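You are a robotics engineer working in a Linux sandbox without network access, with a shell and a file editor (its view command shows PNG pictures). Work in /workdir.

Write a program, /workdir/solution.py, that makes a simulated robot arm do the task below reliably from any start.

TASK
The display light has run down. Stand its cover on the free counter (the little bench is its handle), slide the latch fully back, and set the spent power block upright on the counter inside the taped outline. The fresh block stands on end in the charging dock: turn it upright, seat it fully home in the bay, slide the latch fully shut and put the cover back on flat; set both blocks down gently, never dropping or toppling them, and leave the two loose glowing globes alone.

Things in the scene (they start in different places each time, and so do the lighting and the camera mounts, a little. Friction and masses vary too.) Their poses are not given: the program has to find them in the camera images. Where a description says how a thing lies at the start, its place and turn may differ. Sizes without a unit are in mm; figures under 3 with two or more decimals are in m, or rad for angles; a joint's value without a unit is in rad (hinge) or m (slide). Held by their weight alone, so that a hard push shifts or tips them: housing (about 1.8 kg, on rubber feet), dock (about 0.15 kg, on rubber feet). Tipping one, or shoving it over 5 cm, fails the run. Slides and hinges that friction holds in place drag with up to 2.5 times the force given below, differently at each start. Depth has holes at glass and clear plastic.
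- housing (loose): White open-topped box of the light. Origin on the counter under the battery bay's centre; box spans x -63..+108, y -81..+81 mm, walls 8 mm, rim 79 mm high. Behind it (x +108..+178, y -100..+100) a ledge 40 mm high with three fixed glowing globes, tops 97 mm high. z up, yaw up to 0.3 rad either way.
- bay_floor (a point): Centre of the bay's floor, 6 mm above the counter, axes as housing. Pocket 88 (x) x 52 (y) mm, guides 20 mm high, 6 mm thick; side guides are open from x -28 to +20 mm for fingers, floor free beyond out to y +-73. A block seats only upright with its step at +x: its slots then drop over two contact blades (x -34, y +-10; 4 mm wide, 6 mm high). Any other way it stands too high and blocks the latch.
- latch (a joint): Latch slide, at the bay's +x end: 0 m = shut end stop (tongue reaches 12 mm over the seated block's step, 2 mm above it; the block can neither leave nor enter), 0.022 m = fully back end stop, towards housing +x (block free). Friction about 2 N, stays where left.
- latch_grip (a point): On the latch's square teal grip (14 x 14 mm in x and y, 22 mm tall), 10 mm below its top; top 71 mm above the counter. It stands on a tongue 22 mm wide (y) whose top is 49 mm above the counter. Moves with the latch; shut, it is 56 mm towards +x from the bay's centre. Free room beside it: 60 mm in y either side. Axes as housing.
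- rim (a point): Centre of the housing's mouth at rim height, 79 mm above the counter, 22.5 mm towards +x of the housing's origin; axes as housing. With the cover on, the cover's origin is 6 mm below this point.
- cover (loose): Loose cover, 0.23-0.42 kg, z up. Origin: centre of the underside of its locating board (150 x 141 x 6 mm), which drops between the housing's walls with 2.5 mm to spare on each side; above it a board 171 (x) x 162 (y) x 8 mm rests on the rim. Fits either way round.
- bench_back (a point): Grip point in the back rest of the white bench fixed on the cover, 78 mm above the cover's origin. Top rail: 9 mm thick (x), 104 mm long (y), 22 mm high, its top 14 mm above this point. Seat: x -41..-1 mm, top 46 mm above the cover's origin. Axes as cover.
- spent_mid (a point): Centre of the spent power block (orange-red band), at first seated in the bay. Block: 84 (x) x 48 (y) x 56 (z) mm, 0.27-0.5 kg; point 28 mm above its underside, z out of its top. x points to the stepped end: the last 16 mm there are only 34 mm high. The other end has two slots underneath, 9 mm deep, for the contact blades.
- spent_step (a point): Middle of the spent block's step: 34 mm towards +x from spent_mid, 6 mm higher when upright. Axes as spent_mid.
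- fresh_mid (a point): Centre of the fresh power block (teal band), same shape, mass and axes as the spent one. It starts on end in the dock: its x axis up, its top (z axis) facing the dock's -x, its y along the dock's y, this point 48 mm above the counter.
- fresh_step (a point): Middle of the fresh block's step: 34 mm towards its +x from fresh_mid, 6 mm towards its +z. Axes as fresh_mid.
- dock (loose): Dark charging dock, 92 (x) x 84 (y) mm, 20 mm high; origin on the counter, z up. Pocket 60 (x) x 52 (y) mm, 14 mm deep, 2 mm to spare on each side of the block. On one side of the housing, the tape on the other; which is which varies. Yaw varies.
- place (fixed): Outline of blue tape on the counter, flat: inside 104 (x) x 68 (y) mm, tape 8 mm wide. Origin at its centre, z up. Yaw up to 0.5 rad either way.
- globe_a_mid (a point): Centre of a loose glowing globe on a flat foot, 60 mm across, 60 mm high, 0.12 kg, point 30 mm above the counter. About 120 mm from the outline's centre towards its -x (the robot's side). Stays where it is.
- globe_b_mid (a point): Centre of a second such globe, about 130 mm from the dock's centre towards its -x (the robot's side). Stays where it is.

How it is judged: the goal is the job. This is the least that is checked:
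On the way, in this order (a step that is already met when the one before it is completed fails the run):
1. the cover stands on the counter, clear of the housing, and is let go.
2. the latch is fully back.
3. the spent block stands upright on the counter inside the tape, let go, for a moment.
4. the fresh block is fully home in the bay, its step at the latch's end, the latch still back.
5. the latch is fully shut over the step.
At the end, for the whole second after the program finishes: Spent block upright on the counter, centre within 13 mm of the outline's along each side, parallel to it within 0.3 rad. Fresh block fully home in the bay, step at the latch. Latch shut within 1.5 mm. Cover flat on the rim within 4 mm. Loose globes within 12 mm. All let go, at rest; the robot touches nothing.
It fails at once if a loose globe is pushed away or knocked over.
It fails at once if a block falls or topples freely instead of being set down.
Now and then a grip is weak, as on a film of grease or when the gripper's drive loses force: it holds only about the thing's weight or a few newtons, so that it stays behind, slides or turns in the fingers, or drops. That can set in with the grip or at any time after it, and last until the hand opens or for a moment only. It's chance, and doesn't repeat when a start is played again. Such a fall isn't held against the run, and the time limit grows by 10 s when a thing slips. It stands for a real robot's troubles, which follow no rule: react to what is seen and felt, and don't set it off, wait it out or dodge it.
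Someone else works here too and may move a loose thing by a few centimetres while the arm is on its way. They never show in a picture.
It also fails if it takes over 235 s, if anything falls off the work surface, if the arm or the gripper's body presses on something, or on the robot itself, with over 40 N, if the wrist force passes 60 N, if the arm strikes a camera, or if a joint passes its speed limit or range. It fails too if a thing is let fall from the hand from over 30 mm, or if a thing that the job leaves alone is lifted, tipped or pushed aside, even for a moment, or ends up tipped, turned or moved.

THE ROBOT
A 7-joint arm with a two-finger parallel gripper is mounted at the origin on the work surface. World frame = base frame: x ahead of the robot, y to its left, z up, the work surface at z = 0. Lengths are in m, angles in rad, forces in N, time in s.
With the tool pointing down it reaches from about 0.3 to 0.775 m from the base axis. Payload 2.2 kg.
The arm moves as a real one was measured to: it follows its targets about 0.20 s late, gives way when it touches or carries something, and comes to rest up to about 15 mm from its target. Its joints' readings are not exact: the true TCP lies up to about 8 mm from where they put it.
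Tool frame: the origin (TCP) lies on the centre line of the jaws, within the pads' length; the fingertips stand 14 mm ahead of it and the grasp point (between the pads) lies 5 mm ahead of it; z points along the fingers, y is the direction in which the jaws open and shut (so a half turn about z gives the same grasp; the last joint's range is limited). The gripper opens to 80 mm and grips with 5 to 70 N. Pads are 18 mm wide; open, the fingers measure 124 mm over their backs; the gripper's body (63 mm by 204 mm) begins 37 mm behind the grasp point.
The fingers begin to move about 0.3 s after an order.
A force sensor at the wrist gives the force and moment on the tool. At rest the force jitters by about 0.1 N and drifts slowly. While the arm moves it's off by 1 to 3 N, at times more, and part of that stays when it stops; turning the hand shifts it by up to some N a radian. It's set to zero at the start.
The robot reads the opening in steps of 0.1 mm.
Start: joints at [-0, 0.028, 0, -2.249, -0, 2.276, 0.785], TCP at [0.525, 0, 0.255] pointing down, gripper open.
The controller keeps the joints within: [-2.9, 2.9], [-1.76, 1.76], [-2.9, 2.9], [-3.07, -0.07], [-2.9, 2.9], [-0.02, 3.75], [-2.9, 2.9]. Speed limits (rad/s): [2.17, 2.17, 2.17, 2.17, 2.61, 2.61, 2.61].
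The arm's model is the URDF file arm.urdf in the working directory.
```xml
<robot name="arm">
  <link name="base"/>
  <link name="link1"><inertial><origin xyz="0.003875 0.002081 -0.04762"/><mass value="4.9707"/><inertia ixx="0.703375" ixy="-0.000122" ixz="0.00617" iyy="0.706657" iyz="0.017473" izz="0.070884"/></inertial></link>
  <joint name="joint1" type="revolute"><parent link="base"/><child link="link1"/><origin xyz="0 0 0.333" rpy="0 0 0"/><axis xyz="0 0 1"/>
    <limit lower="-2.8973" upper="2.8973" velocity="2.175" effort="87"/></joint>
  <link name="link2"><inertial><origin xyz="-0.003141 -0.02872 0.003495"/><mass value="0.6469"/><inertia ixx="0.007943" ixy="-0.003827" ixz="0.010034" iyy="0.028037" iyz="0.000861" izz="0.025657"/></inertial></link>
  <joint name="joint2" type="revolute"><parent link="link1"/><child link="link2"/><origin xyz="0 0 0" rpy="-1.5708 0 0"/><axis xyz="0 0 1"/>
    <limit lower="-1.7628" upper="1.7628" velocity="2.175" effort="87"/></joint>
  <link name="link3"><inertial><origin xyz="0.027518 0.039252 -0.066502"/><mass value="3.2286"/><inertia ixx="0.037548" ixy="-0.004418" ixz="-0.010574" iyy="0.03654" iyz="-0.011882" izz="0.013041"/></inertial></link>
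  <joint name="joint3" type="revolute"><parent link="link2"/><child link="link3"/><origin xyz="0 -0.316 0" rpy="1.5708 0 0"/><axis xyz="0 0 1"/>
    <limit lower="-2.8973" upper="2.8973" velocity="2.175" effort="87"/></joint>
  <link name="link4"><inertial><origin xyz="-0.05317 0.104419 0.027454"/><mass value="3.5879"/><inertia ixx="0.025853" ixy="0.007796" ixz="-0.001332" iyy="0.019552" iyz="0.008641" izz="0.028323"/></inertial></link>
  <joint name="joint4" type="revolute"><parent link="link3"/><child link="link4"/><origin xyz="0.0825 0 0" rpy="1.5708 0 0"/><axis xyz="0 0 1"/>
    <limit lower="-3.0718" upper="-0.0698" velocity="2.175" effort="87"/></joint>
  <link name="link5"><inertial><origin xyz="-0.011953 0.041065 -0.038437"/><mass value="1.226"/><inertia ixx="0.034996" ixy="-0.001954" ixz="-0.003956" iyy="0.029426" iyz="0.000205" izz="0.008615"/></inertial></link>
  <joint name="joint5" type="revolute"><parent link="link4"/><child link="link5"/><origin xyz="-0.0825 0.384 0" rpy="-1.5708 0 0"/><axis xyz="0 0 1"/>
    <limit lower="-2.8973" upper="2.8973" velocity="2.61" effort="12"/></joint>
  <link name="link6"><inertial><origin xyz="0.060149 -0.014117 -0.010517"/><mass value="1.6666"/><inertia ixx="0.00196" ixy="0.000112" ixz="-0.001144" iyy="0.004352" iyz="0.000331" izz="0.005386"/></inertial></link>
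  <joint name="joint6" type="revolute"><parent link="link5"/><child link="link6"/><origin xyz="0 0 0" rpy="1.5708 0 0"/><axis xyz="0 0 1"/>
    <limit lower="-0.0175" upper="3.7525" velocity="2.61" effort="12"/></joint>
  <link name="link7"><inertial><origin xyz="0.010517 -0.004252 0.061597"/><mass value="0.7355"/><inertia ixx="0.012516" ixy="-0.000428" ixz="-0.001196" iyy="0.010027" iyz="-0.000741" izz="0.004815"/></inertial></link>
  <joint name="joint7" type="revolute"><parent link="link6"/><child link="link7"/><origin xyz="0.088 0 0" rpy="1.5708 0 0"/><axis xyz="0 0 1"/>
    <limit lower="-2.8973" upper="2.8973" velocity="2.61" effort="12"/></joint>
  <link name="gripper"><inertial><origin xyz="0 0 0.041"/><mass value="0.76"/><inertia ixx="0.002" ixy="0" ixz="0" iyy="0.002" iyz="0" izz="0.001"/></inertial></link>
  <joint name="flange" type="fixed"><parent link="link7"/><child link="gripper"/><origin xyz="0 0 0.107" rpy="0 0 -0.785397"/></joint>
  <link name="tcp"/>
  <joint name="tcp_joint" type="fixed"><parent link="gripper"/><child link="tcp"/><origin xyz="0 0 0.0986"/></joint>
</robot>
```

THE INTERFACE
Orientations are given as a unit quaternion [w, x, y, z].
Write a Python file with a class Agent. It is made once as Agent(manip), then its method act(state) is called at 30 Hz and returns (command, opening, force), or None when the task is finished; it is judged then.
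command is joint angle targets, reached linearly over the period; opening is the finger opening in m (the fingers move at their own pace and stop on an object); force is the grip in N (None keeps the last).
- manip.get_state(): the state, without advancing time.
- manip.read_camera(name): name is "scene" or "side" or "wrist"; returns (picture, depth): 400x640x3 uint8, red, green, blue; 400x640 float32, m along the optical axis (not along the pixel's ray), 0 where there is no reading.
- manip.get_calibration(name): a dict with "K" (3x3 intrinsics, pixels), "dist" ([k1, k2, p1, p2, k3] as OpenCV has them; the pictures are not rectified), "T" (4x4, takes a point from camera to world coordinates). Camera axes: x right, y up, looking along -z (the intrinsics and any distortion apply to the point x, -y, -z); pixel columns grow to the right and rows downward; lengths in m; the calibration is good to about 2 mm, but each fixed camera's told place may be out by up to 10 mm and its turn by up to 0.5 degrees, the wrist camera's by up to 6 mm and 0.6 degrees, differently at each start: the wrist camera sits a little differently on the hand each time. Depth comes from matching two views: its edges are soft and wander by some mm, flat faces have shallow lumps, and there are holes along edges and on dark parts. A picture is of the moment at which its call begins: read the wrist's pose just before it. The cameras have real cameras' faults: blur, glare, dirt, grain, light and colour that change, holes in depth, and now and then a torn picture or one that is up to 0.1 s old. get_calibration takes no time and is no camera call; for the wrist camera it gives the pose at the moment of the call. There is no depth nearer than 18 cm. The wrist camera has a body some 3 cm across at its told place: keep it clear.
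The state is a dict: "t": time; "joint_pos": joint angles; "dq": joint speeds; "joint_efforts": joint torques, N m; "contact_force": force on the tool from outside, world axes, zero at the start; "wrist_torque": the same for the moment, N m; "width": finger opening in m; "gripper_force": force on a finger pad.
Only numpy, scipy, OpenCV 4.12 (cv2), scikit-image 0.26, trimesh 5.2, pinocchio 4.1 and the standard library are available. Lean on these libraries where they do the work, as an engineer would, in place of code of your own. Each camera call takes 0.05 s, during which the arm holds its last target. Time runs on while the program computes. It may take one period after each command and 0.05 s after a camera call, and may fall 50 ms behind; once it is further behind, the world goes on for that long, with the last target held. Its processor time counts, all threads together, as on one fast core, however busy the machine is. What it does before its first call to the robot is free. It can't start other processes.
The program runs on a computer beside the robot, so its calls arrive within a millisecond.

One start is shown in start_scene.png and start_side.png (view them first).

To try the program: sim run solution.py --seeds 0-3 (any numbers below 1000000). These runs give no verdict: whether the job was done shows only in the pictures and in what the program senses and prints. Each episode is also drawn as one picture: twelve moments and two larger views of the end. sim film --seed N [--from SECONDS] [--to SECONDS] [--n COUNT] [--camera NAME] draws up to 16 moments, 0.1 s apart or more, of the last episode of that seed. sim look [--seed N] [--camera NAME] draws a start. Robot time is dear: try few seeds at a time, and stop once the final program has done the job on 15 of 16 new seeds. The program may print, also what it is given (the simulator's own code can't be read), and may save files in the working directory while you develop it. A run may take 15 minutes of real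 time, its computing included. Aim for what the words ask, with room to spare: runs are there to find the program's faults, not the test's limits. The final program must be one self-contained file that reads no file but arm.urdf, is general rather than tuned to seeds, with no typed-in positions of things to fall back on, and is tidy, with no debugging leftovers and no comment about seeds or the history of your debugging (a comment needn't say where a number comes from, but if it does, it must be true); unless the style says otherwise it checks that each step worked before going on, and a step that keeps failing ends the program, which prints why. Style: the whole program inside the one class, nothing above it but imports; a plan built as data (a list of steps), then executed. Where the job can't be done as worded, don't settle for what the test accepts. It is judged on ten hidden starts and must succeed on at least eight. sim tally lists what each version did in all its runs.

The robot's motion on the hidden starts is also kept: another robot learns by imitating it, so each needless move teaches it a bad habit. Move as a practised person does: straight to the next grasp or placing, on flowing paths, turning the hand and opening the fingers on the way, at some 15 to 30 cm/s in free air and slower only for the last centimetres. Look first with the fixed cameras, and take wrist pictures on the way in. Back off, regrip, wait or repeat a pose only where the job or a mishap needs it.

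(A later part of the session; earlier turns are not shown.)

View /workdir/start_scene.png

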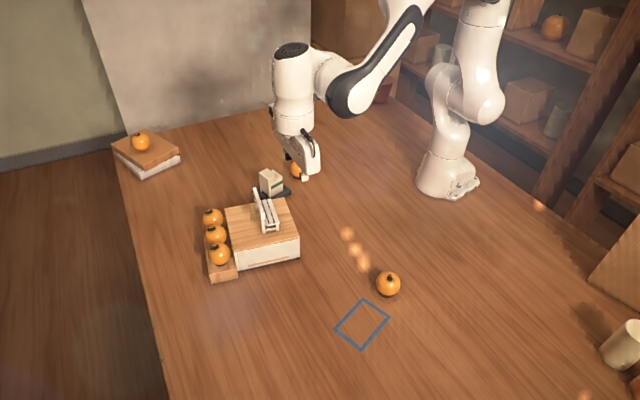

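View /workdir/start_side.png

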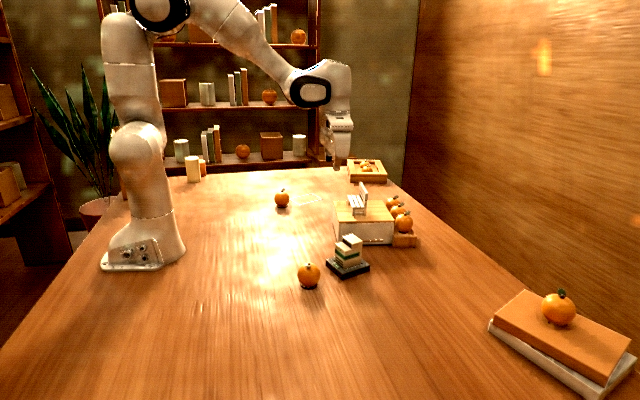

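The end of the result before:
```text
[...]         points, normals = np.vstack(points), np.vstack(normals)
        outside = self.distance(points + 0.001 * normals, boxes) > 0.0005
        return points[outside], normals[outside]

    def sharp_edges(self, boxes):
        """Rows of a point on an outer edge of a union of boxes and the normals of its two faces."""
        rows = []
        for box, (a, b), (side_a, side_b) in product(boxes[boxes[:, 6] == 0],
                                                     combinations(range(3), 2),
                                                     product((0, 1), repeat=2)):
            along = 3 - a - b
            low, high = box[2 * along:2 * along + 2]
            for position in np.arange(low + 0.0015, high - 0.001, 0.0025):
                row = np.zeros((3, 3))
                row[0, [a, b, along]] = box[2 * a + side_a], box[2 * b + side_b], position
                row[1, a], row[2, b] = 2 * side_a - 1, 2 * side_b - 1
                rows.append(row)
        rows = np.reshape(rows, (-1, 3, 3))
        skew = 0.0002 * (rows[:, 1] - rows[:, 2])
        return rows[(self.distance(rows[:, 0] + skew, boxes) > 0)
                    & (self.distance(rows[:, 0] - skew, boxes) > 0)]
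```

```bash
cd /workdir; wc -l solution.py; grep -o '    def [a-z_]*' solution.py | sort | uniq -d; awk 'length>100{print FILENAME": "FNR": "length}' solution.py; sed -n 1,520p solution.py
```

```text
1475 solution.py
    def goal
solution.py: 839: 101
solution.py: 942: 101
solution.py: 1016: 101
solution.py: 1026: 102
solution.py: 1129: 102
solution.py: 1164: 101
solution.py: 1176: 101
solution.py: 1262: 102
solution.py: 1263: 104
solution.py: 1299: 101
solution.py: 1330: 101
solution.py: 1364: 101
from collections import deque
from itertools import combinations, product

import cv2
import numpy as np
import pinocchio as pin
from scipy import ndimage
from scipy.interpolate import make_interp_spline
from scipy.linalg import eigh
from scipy.spatial import ConvexHull, cKDTree
from scipy.spatial.transform import Rotation


class Agent:
    """Changes the power block of the display light.

    The fixed cameras find the things roughly, from depth. The wrist camera refines their poses
    on the way in, by matching the edges of box models. Poses are 4x4 matrices in the world
    frame, in metres; "hand" is the tool frame moved to the grasp point. Methods that take
    robot time are generators that yield once per control period.
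    """

    class Mishap(Exception):
        """The current step went wrong and has to be tried again."""

    class Undone(Mishap):
        """The previous step turns out not to have worked."""

    # Boxes in mm: x0, x1, y0, y1, z0, z1, corner radius. Only sharp boxes have edges to match.
    BLOCK = [(-42, 26, -24, 24, -28, 28, 0), (26, 42, -24, 24, -28, 6, 0),
             (-1, 11, -24, 24, 27, 28.3, 0), (25, 42, -22, 22, 5, 6.3, 0)]
    GLOBE = [(-30, 30, -30, 30, 0, 60, 30), (-4, 4, -4, 4, 58, 70, 1)]
    SHAPES = {
        "housing": [(-63, -55, -81, 81, 0, 79, 0), (100, 108, -81, 81, 0, 79, 0),
                    (-55, 100, -81, -73, 0, 79, 0), (-55, 100, 73, 81, 0, 79, 0),
                    (-62, 107, -80, 80, 0, 6, 1), (108, 178, -100, 100, 0, 40, 1),
                    (113, 173, -96, -36, 37, 97, 30), (113, 173, -30, 30, 37, 97, 30),
                    (113, 173, 36, 96, 37, 97, 30), (47, 101, -17.5, -13.5, 48, 49, 0),
                    (47, 101, 13.5, 17.5, 48, 49, 0), (138, 160, -70, 70, 96, 106, 4)],
        "latch": [(49, 63, -7, 7, 49, 71, 0), (30, 76, -11, 11, 48.6, 49, 0)],
        "cover": [(-75, 75, -70.5, 70.5, 0, 6, 1), (-85.5, 85.5, -81, 81, 6, 14, 0),
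                  (-4.5, 4.5, -52, 52, 70, 92, 0), (-4, 4, -50, 50, 14, 68, 1),
                  (-41.5, -30.5, -49.5, 49.5, 45.6, 46, 0),
                  (-27.5, -16.5, -49.5, 49.5, 45.6, 46, 0)],
        "dock": [(-46, 46, -42, 42, 0, 20, 1)],
        "tape": [(-60, -52, -42, 42, 0, 0.4, 0), (52, 60, -42, 42, 0, 0.4, 0),
                 (-52, 52, -42, -34, 0, 0.4, 0), (-52, 52, 34, 42, 0, 0.4, 0)],
        "spent": BLOCK, "fresh": BLOCK, "globe_a": GLOBE, "globe_b": GLOBE,
    }
    BLOCK_HALF = np.array([0.042, 0.024, 0.028])
    SEATS = {("cover", "housing"): (0.0225, 0, 0.073), ("spent", "housing"): (0, 0, 0.034),
             ("fresh", "housing"): (0, 0, 0.034), ("spent", "tape"): (0, 0, 0.028)}
    LATCH_BACK, LATCH_SHUT = 0.022, 0.0
    PICK_LEAN, PLACE_LEAN = 0.25, 0.80  # lean of the hand before and after tipping a block

    # Approximate model of the arm's impedance control, used as feed-forward.
    JOINT_STIFFNESS = np.diag([40, 30, 50, 25, 35, 25, 10])
    JOINT_DAMPING = np.diag([4, 6, 5, 5, 3, 2, 1])
    TOOL_STIFFNESS = np.diag([400, 400, 400, 15, 15, 15])
    TOOL_DAMPING = np.diag([37, 37, 37, 2, 2, 2])
    FRICTION = np.array([0.56, 0.72, 0.56, 0.68, 0.68, 0.48, 0.32])
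    TORQUE_BIAS = np.array([0.3, -0.95, 0.25, 0.75, 0, 0, 0])
    PERIOD, LAG = 1 / 30, 0.135
    BLUR_LAG = 0.03  # a picture taken in motion shows the scene of about this long ago

    FAST, NEAR, SLOW, TURN_RATE = 0.26, 0.12, 0.035, 1.3
    DOWN = np.diag([1.0, -1, -1, 1])
    CELL, MAP_CORNER, MAP_SIZE = 0.005, np.array([-0.1, -0.9]), (220, 360)
    FIXED_CAMERAS = ("scene", "side")
    LOOSE = ("cover", "spent", "fresh")
    SENSOR_HEIGHT = 0.2  # of the wrist sensor's origin above the grasp point
    TRIES = 6

    def __init__(self, manip):
        cv2.setNumThreads(1)
        self.manip = manip
        self.model = pin.buildModelFromUrdf("arm.urdf")
        self.tool = self.model.getFrameId("tcp")
        frame = self.model.frames[self.tool]
        frame.placement = frame.placement * pin.SE3(self.pose(z=0.005))
        self.data = self.model.createData()

        self.boxes = {name: np.array(boxes) / 1000 for name, boxes in self.SHAPES.items()}
        self.skins = {name: self.skin(boxes, 0.004) for name, boxes in self.boxes.items()}
        self.edges = {name: self.sharp_edges(boxes) for name, boxes in self.boxes.items()}
        self.hand_points = self.skin(self.hand_boxes(0.07), 0.012)[0]

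        self.at = {}  # believed pose of each thing
        self.rests_on = {"cover": "housing", "latch": "housing", "spent": "housing",
                         "fresh": "dock"}
        self.held, self.held_width = None, 0.0
        self.grip = self.seen_grip = None  # its pose in the hand: believed, and as pictured
        self.variance = dict.fromkeys(self.SHAPES, self.doubt(0.007))  # of x, y and yaw
        self.cover_home = np.eye(4)  # where the cover was gripped; best unless the housing moves
        self.origin = None  # of the thing last picked: its pose, its support, the hand's pose
        self.clutter = None  # height map of what else stands on the counter

        self.cameras, self.rays = {}, {}
        self.lens = self.mount = None  # the wrist camera's intrinsics and pose on the hand
        self.joint_offset, self.offset_variance = np.zeros(7), None
        self.calibrating = True  # until the first grip

        self.target = self.last_target = self.joints = self.trail = None
        self.opening, self.squeeze = 0.08, 20.0
        self.integral, self.payload = np.zeros(7), 0.0
        self.touching = self.picture_next = False
        self.forces = deque(maxlen=12)
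        self.state = self.program = None

    # ------------------------------------------------------------------ the plan

    def plan(self):
        return [
            ("find the things", self.find_things, ()),
            ("stand the cover on the counter", self.park_cover, ()),
            ("slide the latch back", self.slide_latch, (self.LATCH_BACK,)),
            ("set the spent block in the outline", self.transfer, ("spent", "tape")),
            ("seat the fresh block in the bay", self.transfer, ("fresh", "housing")),
            ("slide the latch shut", self.slide_latch, (self.LATCH_SHUT,)),
            ("keep the spent block in the outline", self.transfer, ("spent", "tape")),
            ("put the cover back", self.transfer, ("cover", "housing")),
            ("withdraw and check the cover", self.inspect_cover, ()),
        ]

    def execute(self, steps):
        failures = [0] * len(steps)
        index, upset = 0, False
        while index < len(steps):
            label, action, arguments = steps[index]
            try:
                if upset and index > 0:
                    yield from self.recover()
                yield from action(*arguments)
                index, upset = index + 1, False
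            except self.Mishap as mishap:
                failures[index] += 1
                if failures[index] == self.TRIES:
                    print(f"Giving up: could not {label}: {mishap}.")
                    return
                print(f"{self.state['t']:.1f} s, {label}: {mishap}; trying again.")
                upset = True
                if isinstance(mishap, self.Undone):
                    index -= 1

    def act(self, state):
        self.state = state
        self.forces.append(np.r_[state["contact_force"], state["wrist_torque"]])
        if self.program is None:
            self.hold_here()
            self.program = self.execute(self.plan())
        if self.held:
            self.at[self.held] = self.hand() @ self.grip
        try:
            next(self.program)
        except StopIteration:
            return None
        return self.joint_command(), self.opening, self.squeeze

    # ------------------------------------------------------------------ the steps

    def find_things(self):
        yield
        self.calibrate_wrist()
        for camera in self.FIXED_CAMERAS:
            self.calibrate_fixed(camera)
        shots = {camera: self.manip.read_camera(camera) for camera in self.FIXED_CAMERAS}
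        for camera, (_, depth) in shots.items():
            self.level_fixed(camera, depth)
        clouds = [self.cloud(camera, self.cameras[camera], depth)
                  for camera, (_, depth) in shots.items()]
        points = np.vstack([cloud for _, cloud in clouds])

        self.at = {"housing": self.pose(), "latch": self.pose(), "dock": self.pose(),
                   "fresh": self.pose(z=0.048, pitch=-np.pi / 2)}
        for name in ("cover", "spent"):
            self.at[name] = self.seat(name, "housing")
        for name, low, high, size in (("housing", 0.078, 0.096, 0.15), ("dock", 0.066, 0.1, 0.05)):
            loose = self.unexplained(points, [] if name == "housing" else self.group("housing"))
            x, y = self.densest(loose[(loose[:, 2] > low) & (loose[:, 2] < high)], size)
            starts = [self.pose(x, y, yaw=yaw) for yaw in (-0.25, 0.25)]
            found, share = self.fit_depth(name, starts, clouds, self.group("housing"))
            if share < 0.6:
                raise self.Mishap(f"the {name} is not to be seen")
            self.relocate(name, found)
        self.at["tape"] = self.find_tape(shots)
        for name, beside, distance in (("globe_a", "tape", 0.12), ("globe_b", "dock", 0.13)):
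            self.at[name] = self.at[beside] @ self.pose(-distance)
            self.at[name] = self.fit_depth(name, [self.at[name]], clouds, self.at)[0]
        clutter = self.raster(self.unexplained(points, self.at, 0.03))
        self.clutter = clutter * (ndimage.uniform_filter(1.0 * (clutter > 0.015), 5) > 0.3)
        self.hold_here()

    def park_cover(self):
        if self.rests_on.get("cover") == "counter" and self.stands_free("cover"):
            return
        yield from self.pick("cover", self.cover_grasp())
        if self.origin[1] == "housing":
            self.cover_home = self.origin[0]
        spot = self.free_spot("cover", self.levelled("cover"), (0,))
        yield from self.put_down(lambda: spot)
        yield from self.release("counter")

    def slide_latch(self, position):
        """Push the latch until its end stop is felt; look at it if the travel was not as due."""
        yield from self.reach("latch", self.pose(0.056, 0, 0.0625) @ self.DOWN, 0.04)
        calm = self.wrench(4)[:3]
        yield from self.close("latch", 0.014, 40)
        start, axis = self.hand(), self.at["housing"][:3, 0]
        sign = 1 if position == self.LATCH_BACK else -1
        travel = abs(position - self.latch_position())

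        def stopped():
            return sign * (calm - self.wrench(2)[:3]) @ axis > 7.5

        stops = [(self.pose(*(sign * axis * way)) @ start, speed)
                 for way, speed in ((travel, 0.05), (travel + 0.016, 0.025))]
        felt = yield from self.move(stops, until=stopped)
        went = sign * (self.hand() - start)[:3, 3] @ axis
        self.hold_here(0.0015 * sign * axis)
        if felt and sign < 0 and travel > 0.02 and 0.008 < travel - went < 0.016:
            yield from self.move([(self.pose(*(0.005 * axis)) @ start, 0.03)])
            del self.rests_on["fresh"]
            raise self.Undone("the fresh block stands in the latch's way")
        yield from self.open(0.068 if sign > 0 else 0.04, 0.02)
        if not felt or abs(went - travel) > 0.0035:
            yield from self.withdraw(0.05)
            self.at["latch"] = self.at["housing"] @ self.pose(self.LATCH_BACK / 2)
            view = self.wrist_view()
            self.see("housing", view)
            self.see_latch(view, 0.0)
            if not felt or abs(self.latch_position() - position) > 0.003:
                raise self.Mishap("the latch did not reach its end stop")
        self.at["latch"] = self.at["housing"] @ self.pose(position)

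    def transfer(self, name, base):
        """Bring a thing to its seat on another, unless it is there; a block is turned upright."""
        if self.is_seated(name, base):
            self.rests_on[name] = base
            return
        if name == "cover":
            grasp = self.cover_grasp()
        else:
            yield from self.make_upright(name, base)
            grasp = self.top_grasp()
        yield from self.pick(name, grasp)
        yield from self.put_down(lambda: self.seat(name, base), base)
        yield from self.release(base)
        if not self.is_seated(name, base):
            del self.rests_on[name]
            raise self.Mishap(f"it does not sit right on the {base}")

    def inspect_cover(self):
        """Rise until the wrist camera has depth, and check the plane of the cover's board."""
        yield from self.withdraw(max(0.22 - self.target[2, 3], 0.001))
        board = self.seat("cover", "housing") @ self.pose(z=0.014)
        for _ in range(3):
            view = self.wrist_view()
            points = self.cloud("wrist", view["eye"], view["depth"])[1][::20]
            points = self.apply(np.linalg.inv(board), points)
            points = points[(np.abs(points) < [0.078, 0.074, 0.012]).all(1)]
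            if len(points) > 200 and (np.abs(self.fit_plane(points, (0.005, 0.002)))
                                      < [0.02, 0.02, 0.0035]).all():
                return
            yield from self.wait(0.1)
        del self.rests_on["cover"]
        raise self.Undone("the cover does not lie flat")

    def withdraw(self, height):
        yield from self.move([(self.pose(z=height) @ self.target, 0.18)])
        yield from self.wait(self.LAG)

    def recover(self):
        """Empty the hand, and find again whatever has slipped or moved."""
        yield from self.brake()
        if self.held and not self.grip_lost():
            yield from self.set_aside()
            return
        self.held = None
        yield from self.open(0.068, 0.05)
        lost = [name for name in self.LOOSE if name not in self.rests_on]
        for name in lost:
            yield from self.search(name)
        if not lost:
            clear = self.route(self.target, 0)[-1][0]
            yield from self.withdraw((clear - self.target)[2, 3] + 0.001)
            self.survey(self.at)

    # ------------------------------------------------------------------ handling things

    def seat(self, name, base):
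        pose = self.at[base] @ self.pose(*self.SEATS[name, base])
        if name == "cover" and self.apart(pose, self.cover_home) < 0.0045:
            return self.cover_home
        return pose

    def is_seated(self, name, base):
        error = np.linalg.inv(self.seat(name, base)) @ self.at[name]
        return (np.abs(error[:2, 3]).max() < 0.008 and abs(error[2, 3]) < 0.003
                and error[2, 2] > np.cos(0.03) and abs(error[1, 0]) < 0.15)

    def latch_position(self):
        return (np.linalg.inv(self.at["housing"]) @ self.at["latch"])[0, 3]

    def top_grasp(self, yaw=0.0):
        """Grasp of an upright block above its centre of mass, the hand clear of the rim."""
        return self.pose(-0.003, 0, 0.016, yaw) @ self.DOWN

    def cover_grasp(self):
        """Grasp of the bench's top rail; if the cover leans, the hand leans as far as it can."""
        tilt = pin.log3(self.at["cover"][:3, :3].T @ self.squared("cover")[:3, :3])
        return self.easiest("cover", [
            self.screw(np.r_[0, 0, 0.079, share * tilt]) @ self.pose(yaw=yaw) @ self.DOWN
            for yaw, share in product((np.pi / 2, -np.pi / 2), (0, 0.25, 0.5, 1))])

    def easiest(self, name, grasps):
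        """The first of the grasps that the arm can take."""
        for grasp in grasps:
            if self.reachable(self.at[name] @ grasp):
                return grasp
        raise self.Mishap(f"no grasp of the {name} is within reach")

    def squared(self, name):
        """The pose of a thing with its tilt taken out."""
        pose = self.at[name].copy()
        up = np.array([0, 0, 1.0]) if name == "cover" else self.up_axis(pose)
        pose[:3, :3] = self.turn_onto(pose[:3, :3] @ up, [0, 0, 1]) @ pose[:3, :3]
        return pose

    def levelled(self, name):
        """The pose of a thing if it stood on the counter, on the face that is now lowest."""
        pose = self.squared(name)
        pose[2, 3] = 0 if name == "cover" else np.abs(pose[2, :3]) @ self.BLOCK_HALF
        return pose

    def make_upright(self, name, base):
        """Tip a block by quarter turns, and swing it round if need be, until it can be carried."""
        for _ in range(8):
            up = self.up_axis(self.at[name])
            grasps = (self.tipping_grasps(up) if up[2] < 1
                      else [self.top_grasp(), self.top_grasp(np.pi)])
            grasp = self.easiest(name, grasps)
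            shift = self.room_needed(name, grasp)
            if shift.any():
                yield from self.drag(name, shift)
            elif up[2] < 1:
                yield from self.pick(name, grasp)
                yield from self.tip(name, up, self.at[base])
            elif grasp is not grasps[0]:
                yield from self.pick(name, grasp)
                spot = self.free_spot(name, self.levelled(name), (-1.5, 1.5), self.at[base])
                yield from self.put_down(lambda: spot)
                yield from self.release("counter")
            else:
                return
        raise self.Mishap("the block will not stand upright")

    @staticmethod
    def next_up(up):
        """The axis of a block that should point up after its next quarter turn."""
        return np.array([0, 0, 1.0] if up[0] else [1.0, 0, 0])

    def tipping_grasps(self, up):
        new_up, frame = self.next_up(up), np.eye(4)
        frame[:3, :3] = np.c_[-new_up, np.cross(new_up, up), up]
        frame[:3, 3] = (up + new_up) * [0.014, 0.006, 0.010]
        return [frame @ self.pose(pitch=-lean) @ self.pose(yaw=yaw) @ self.DOWN
                for lean, yaw in product((self.PICK_LEAN, 0), (0, np.pi))]

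    def tip(self, name, up, onward):
        """Give the held block a quarter turn and let it go on the counter.

        The wrist makes most of the turn in the air. For the rest, the block is lowered about its
        edge on the counter, pivoting between lightly closed fingers.
        """
        new_up = self.next_up(up)
        axis = np.cross(new_up, up)
        flat = self.levelled(name) @ self.screw(np.r_[0, 0, 0, axis * np.pi / 2])
        flat[2, 3] = new_up @ self.BLOCK_HALF
        edge = self.pose(*(-(up + new_up) * self.BLOCK_HALF))

        def hand_at(share):
            """The hand's pose relative to the flat block, with a share of the pivot still to go."""
            grasp = np.linalg.inv(self.grip)
            angle = max(np.arctan2(-grasp[:3, 2] @ up, -grasp[:3, 2] @ new_up) - self.PLACE_LEAN, 0)
            hand, on_arc = (edge @ self.screw(np.r_[0, 0, 0, -axis * angle * part])
                            @ np.linalg.inv(edge) @ grasp for part in (1, share))
            hand[:3, 3] = on_arc[:3, 3]
            return hand

        spot = self.free_spot(name, flat, (0, -0.4, 0.4, -0.8, 0.8, -1.5, 1.5), onward,
                              [hand_at(0)] + [self.top_grasp()] * int(new_up[2]))
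        yield from self.lower(lambda: spot @ hand_at(1))
        arc = [(self.pose(z=-0.004) @ spot @ hand_at(part), 0.06) for part in (0.75, 0.5, 0.25, 0)]
        grip = np.linalg.inv(hand_at(0))
        self.held, self.squeeze = None, 12
        yield from self.move(arc + [(self.pose(z=-0.004) @ arc[-1][0], self.SLOW)])
        self.hold_here()
        self.at[name] = self.hand() @ grip
        too_high = (self.at[name] - spot)[2, 3] > 0.005
        yield from self.open(self.held_width + 0.02, self.held_width + 0.002)
        if too_high:
            raise self.Mishap("the block did not come down flat")
        self.at[name], self.rests_on[name] = self.levelled(name), "counter"

    def room_needed(self, name, grasp):
        """How far a fallen block must be shifted before the hand fits round it."""
        if self.rests_on[name] != "counter":
            return np.zeros(3)
        tight, roomy = (self.obstacle_map(margin, name) for margin in (0, 0.015))
        hand = self.apply(self.squared(name) @ grasp, self.hand_points)
        block = self.apply(self.at[name], self.skins[name][0][::5])

        def fits(points, heights):
            return (points[:, 2] > heights[self.cells(points)] - 0.002).all()

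        if fits(hand, tight):
            return np.zeros(3)
        for way, angle in product(np.arange(0.02, 0.13, 0.01), np.arange(16) * np.pi / 8):
            shift = way * np.array([np.cos(angle), np.sin(angle), 0])
            if fits(hand + shift, roomy) and all(fits(block + shift * k, tight) for k in (0.5, 1)):
                return shift
        raise self.Mishap(f"there is no room to grip the {name}")

    def drag(self, name, shift):
        """Slide a block over the counter by pressing the shut fingertips on its top."""
        top = self.apply(self.at[name], self.skins[name][0])[:, 2].max()
        touch = self.pose(*self.at[name][:2, 3], top + 0.009) @ self.DOWN
        self.opening, self.touching = 0.0, False
        yield from self.move(self.route(touch, 0.03) + [(self.pose(z=0.004) @ touch, 0.07)])
        calm = self.wrench(4)[2]
        self.touching = True
        yield from self.move([(self.pose(z=-0.025) @ touch, 0.025)],
                             until=lambda: self.wrench(2)[2] - calm > 12)
        yield from self.move([(self.pose(*1.5 * shift) @ self.target, 0.05)],
                             until=lambda: (self.hand() - touch)[:3, 3] @ shift > shift @ shift)
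        self.hold_here()
        del self.rests_on[name]
        yield from self.search(name)

    def pick(self, name, grasp):
        width = 0.009 if name == "cover" else 2 * self.BLOCK_HALF[np.abs(grasp[:3, 1]).argmax()]
        jaws = grasp[:3, 1]
        opening = 0.04 if name == "cover" else width + 0.02
        if name != "cover" and not self.is_level(self.at[name]):
            grasp, opening = np.linalg.inv(self.at[name]) @ self.squared(name) @ grasp, 0.078
        yield from self.reach(name, grasp, opening)
        yield from self.close(name, width, 60)
        view = self.wrist_view()
        if name == "spent" and self.rests_on[name] == "housing":
            self.see_latch(view, 0.4)
            if self.latch_position() < self.LATCH_BACK - 0.003:
                raise self.Undone("the latch is not fully back")
        support, self.variance[name] = self.rests_on.pop(name), self.doubt(0.003)
        if name != "cover" and not self.see(name, view) and self.is_level(self.at[name]):
            view = self.wrist_view()
            if not self.see(name, view) and support == "counter":
                raise self.Mishap(f"the {name} is not in the fingers as expected")
        grip = np.linalg.inv(self.hand()) @ self.at[name]
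        grip[:3] = self.turn_onto(grip[:3, :3] @ jaws, [0, 1, 0]) @ grip[:3]
        grip[1, 3] = 0
        self.origin = (self.at[name], support, self.hand())
        self.held, self.grip, self.held_width = name, grip, self.state["width"]
        change, quality, _ = self.fit_grip(view, grip)
        self.seen_grip = self.screw(change * (quality > 0 and self.size(change) < 0.0035)) @ grip

    def reach(self, name, grasp, opening):
        """Bring the open hand to a grasp: straight if it is in line with it, else from above."""
        def goal():
            return self.at[name] @ grasp

        inside = np.linalg.inv(goal()) @ self.target
        sideways = abs(inside[1, 3]) + 0.03 * np.arccos(min(inside[1, 1], 1))
        if sideways < 0.008 and abs(inside[0, 3]) < 0.1 and abs(inside[2, 3]) < 0.02:
            yield from self.open(max(opening, self.opening), opening - 0.025)
            self.touching = False
            yield from self.move([(goal(), self.NEAR)], shut=True)
        else:
            self.opening = max(opening, self.opening)
            stops = self.route(goal(), 0.05)
            yield from self.move(stops + [(goal(), 0.07)], goal, name, len(stops),
                                 opening=opening, shut=True)

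    def close(self, name, width, force):
        """Grip a thing, and meanwhile look round with the fixed cameras."""
        self.opening, self.squeeze, self.touching = 0.0, force, True
        if name == "latch" or self.calibrating:
            self.register_fixed()
        else:
            self.survey([other for other in self.at if self.base_of(other) != self.base_of(name)])
        widths = deque(maxlen=3)
        for _ in range(60):
            yield
            widths.append(self.state["width"])
            if len(widths) == 3 and np.ptp(widths) < 0.0003 and self.state["gripper_force"] > 0.5:
                break
        self.hold_here()
        if abs(self.state["width"] - width) > 0.004:
            raise self.Mishap("the fingers missed their grip")

    def open(self, opening, enough):
        self.opening = opening
        for _ in range(45):
            if self.state["width"] > enough:
                return
            yield

    def release(self, support):
        name, self.held = self.held, None
        self.at[name] = self.hand() @ self.grip
        self.at[name] = self.levelled(name)
        if support != "counter":
            self.at[name][2, 3] = self.seat(name, support)[2, 3]
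        self.variance[name] = self.doubt(0.001)
        self.hold_here()
        yield from self.open(max(self.held_width + 0.02, 0.04), self.held_width + 0.004)
        if not any(self.see(name, self.wrist_view()) for _ in range(3)):
            raise self.Mishap(f"the {name} is not where it was let go")
        self.rests_on[name] = support

    def lower(self, goal, base=None):
```

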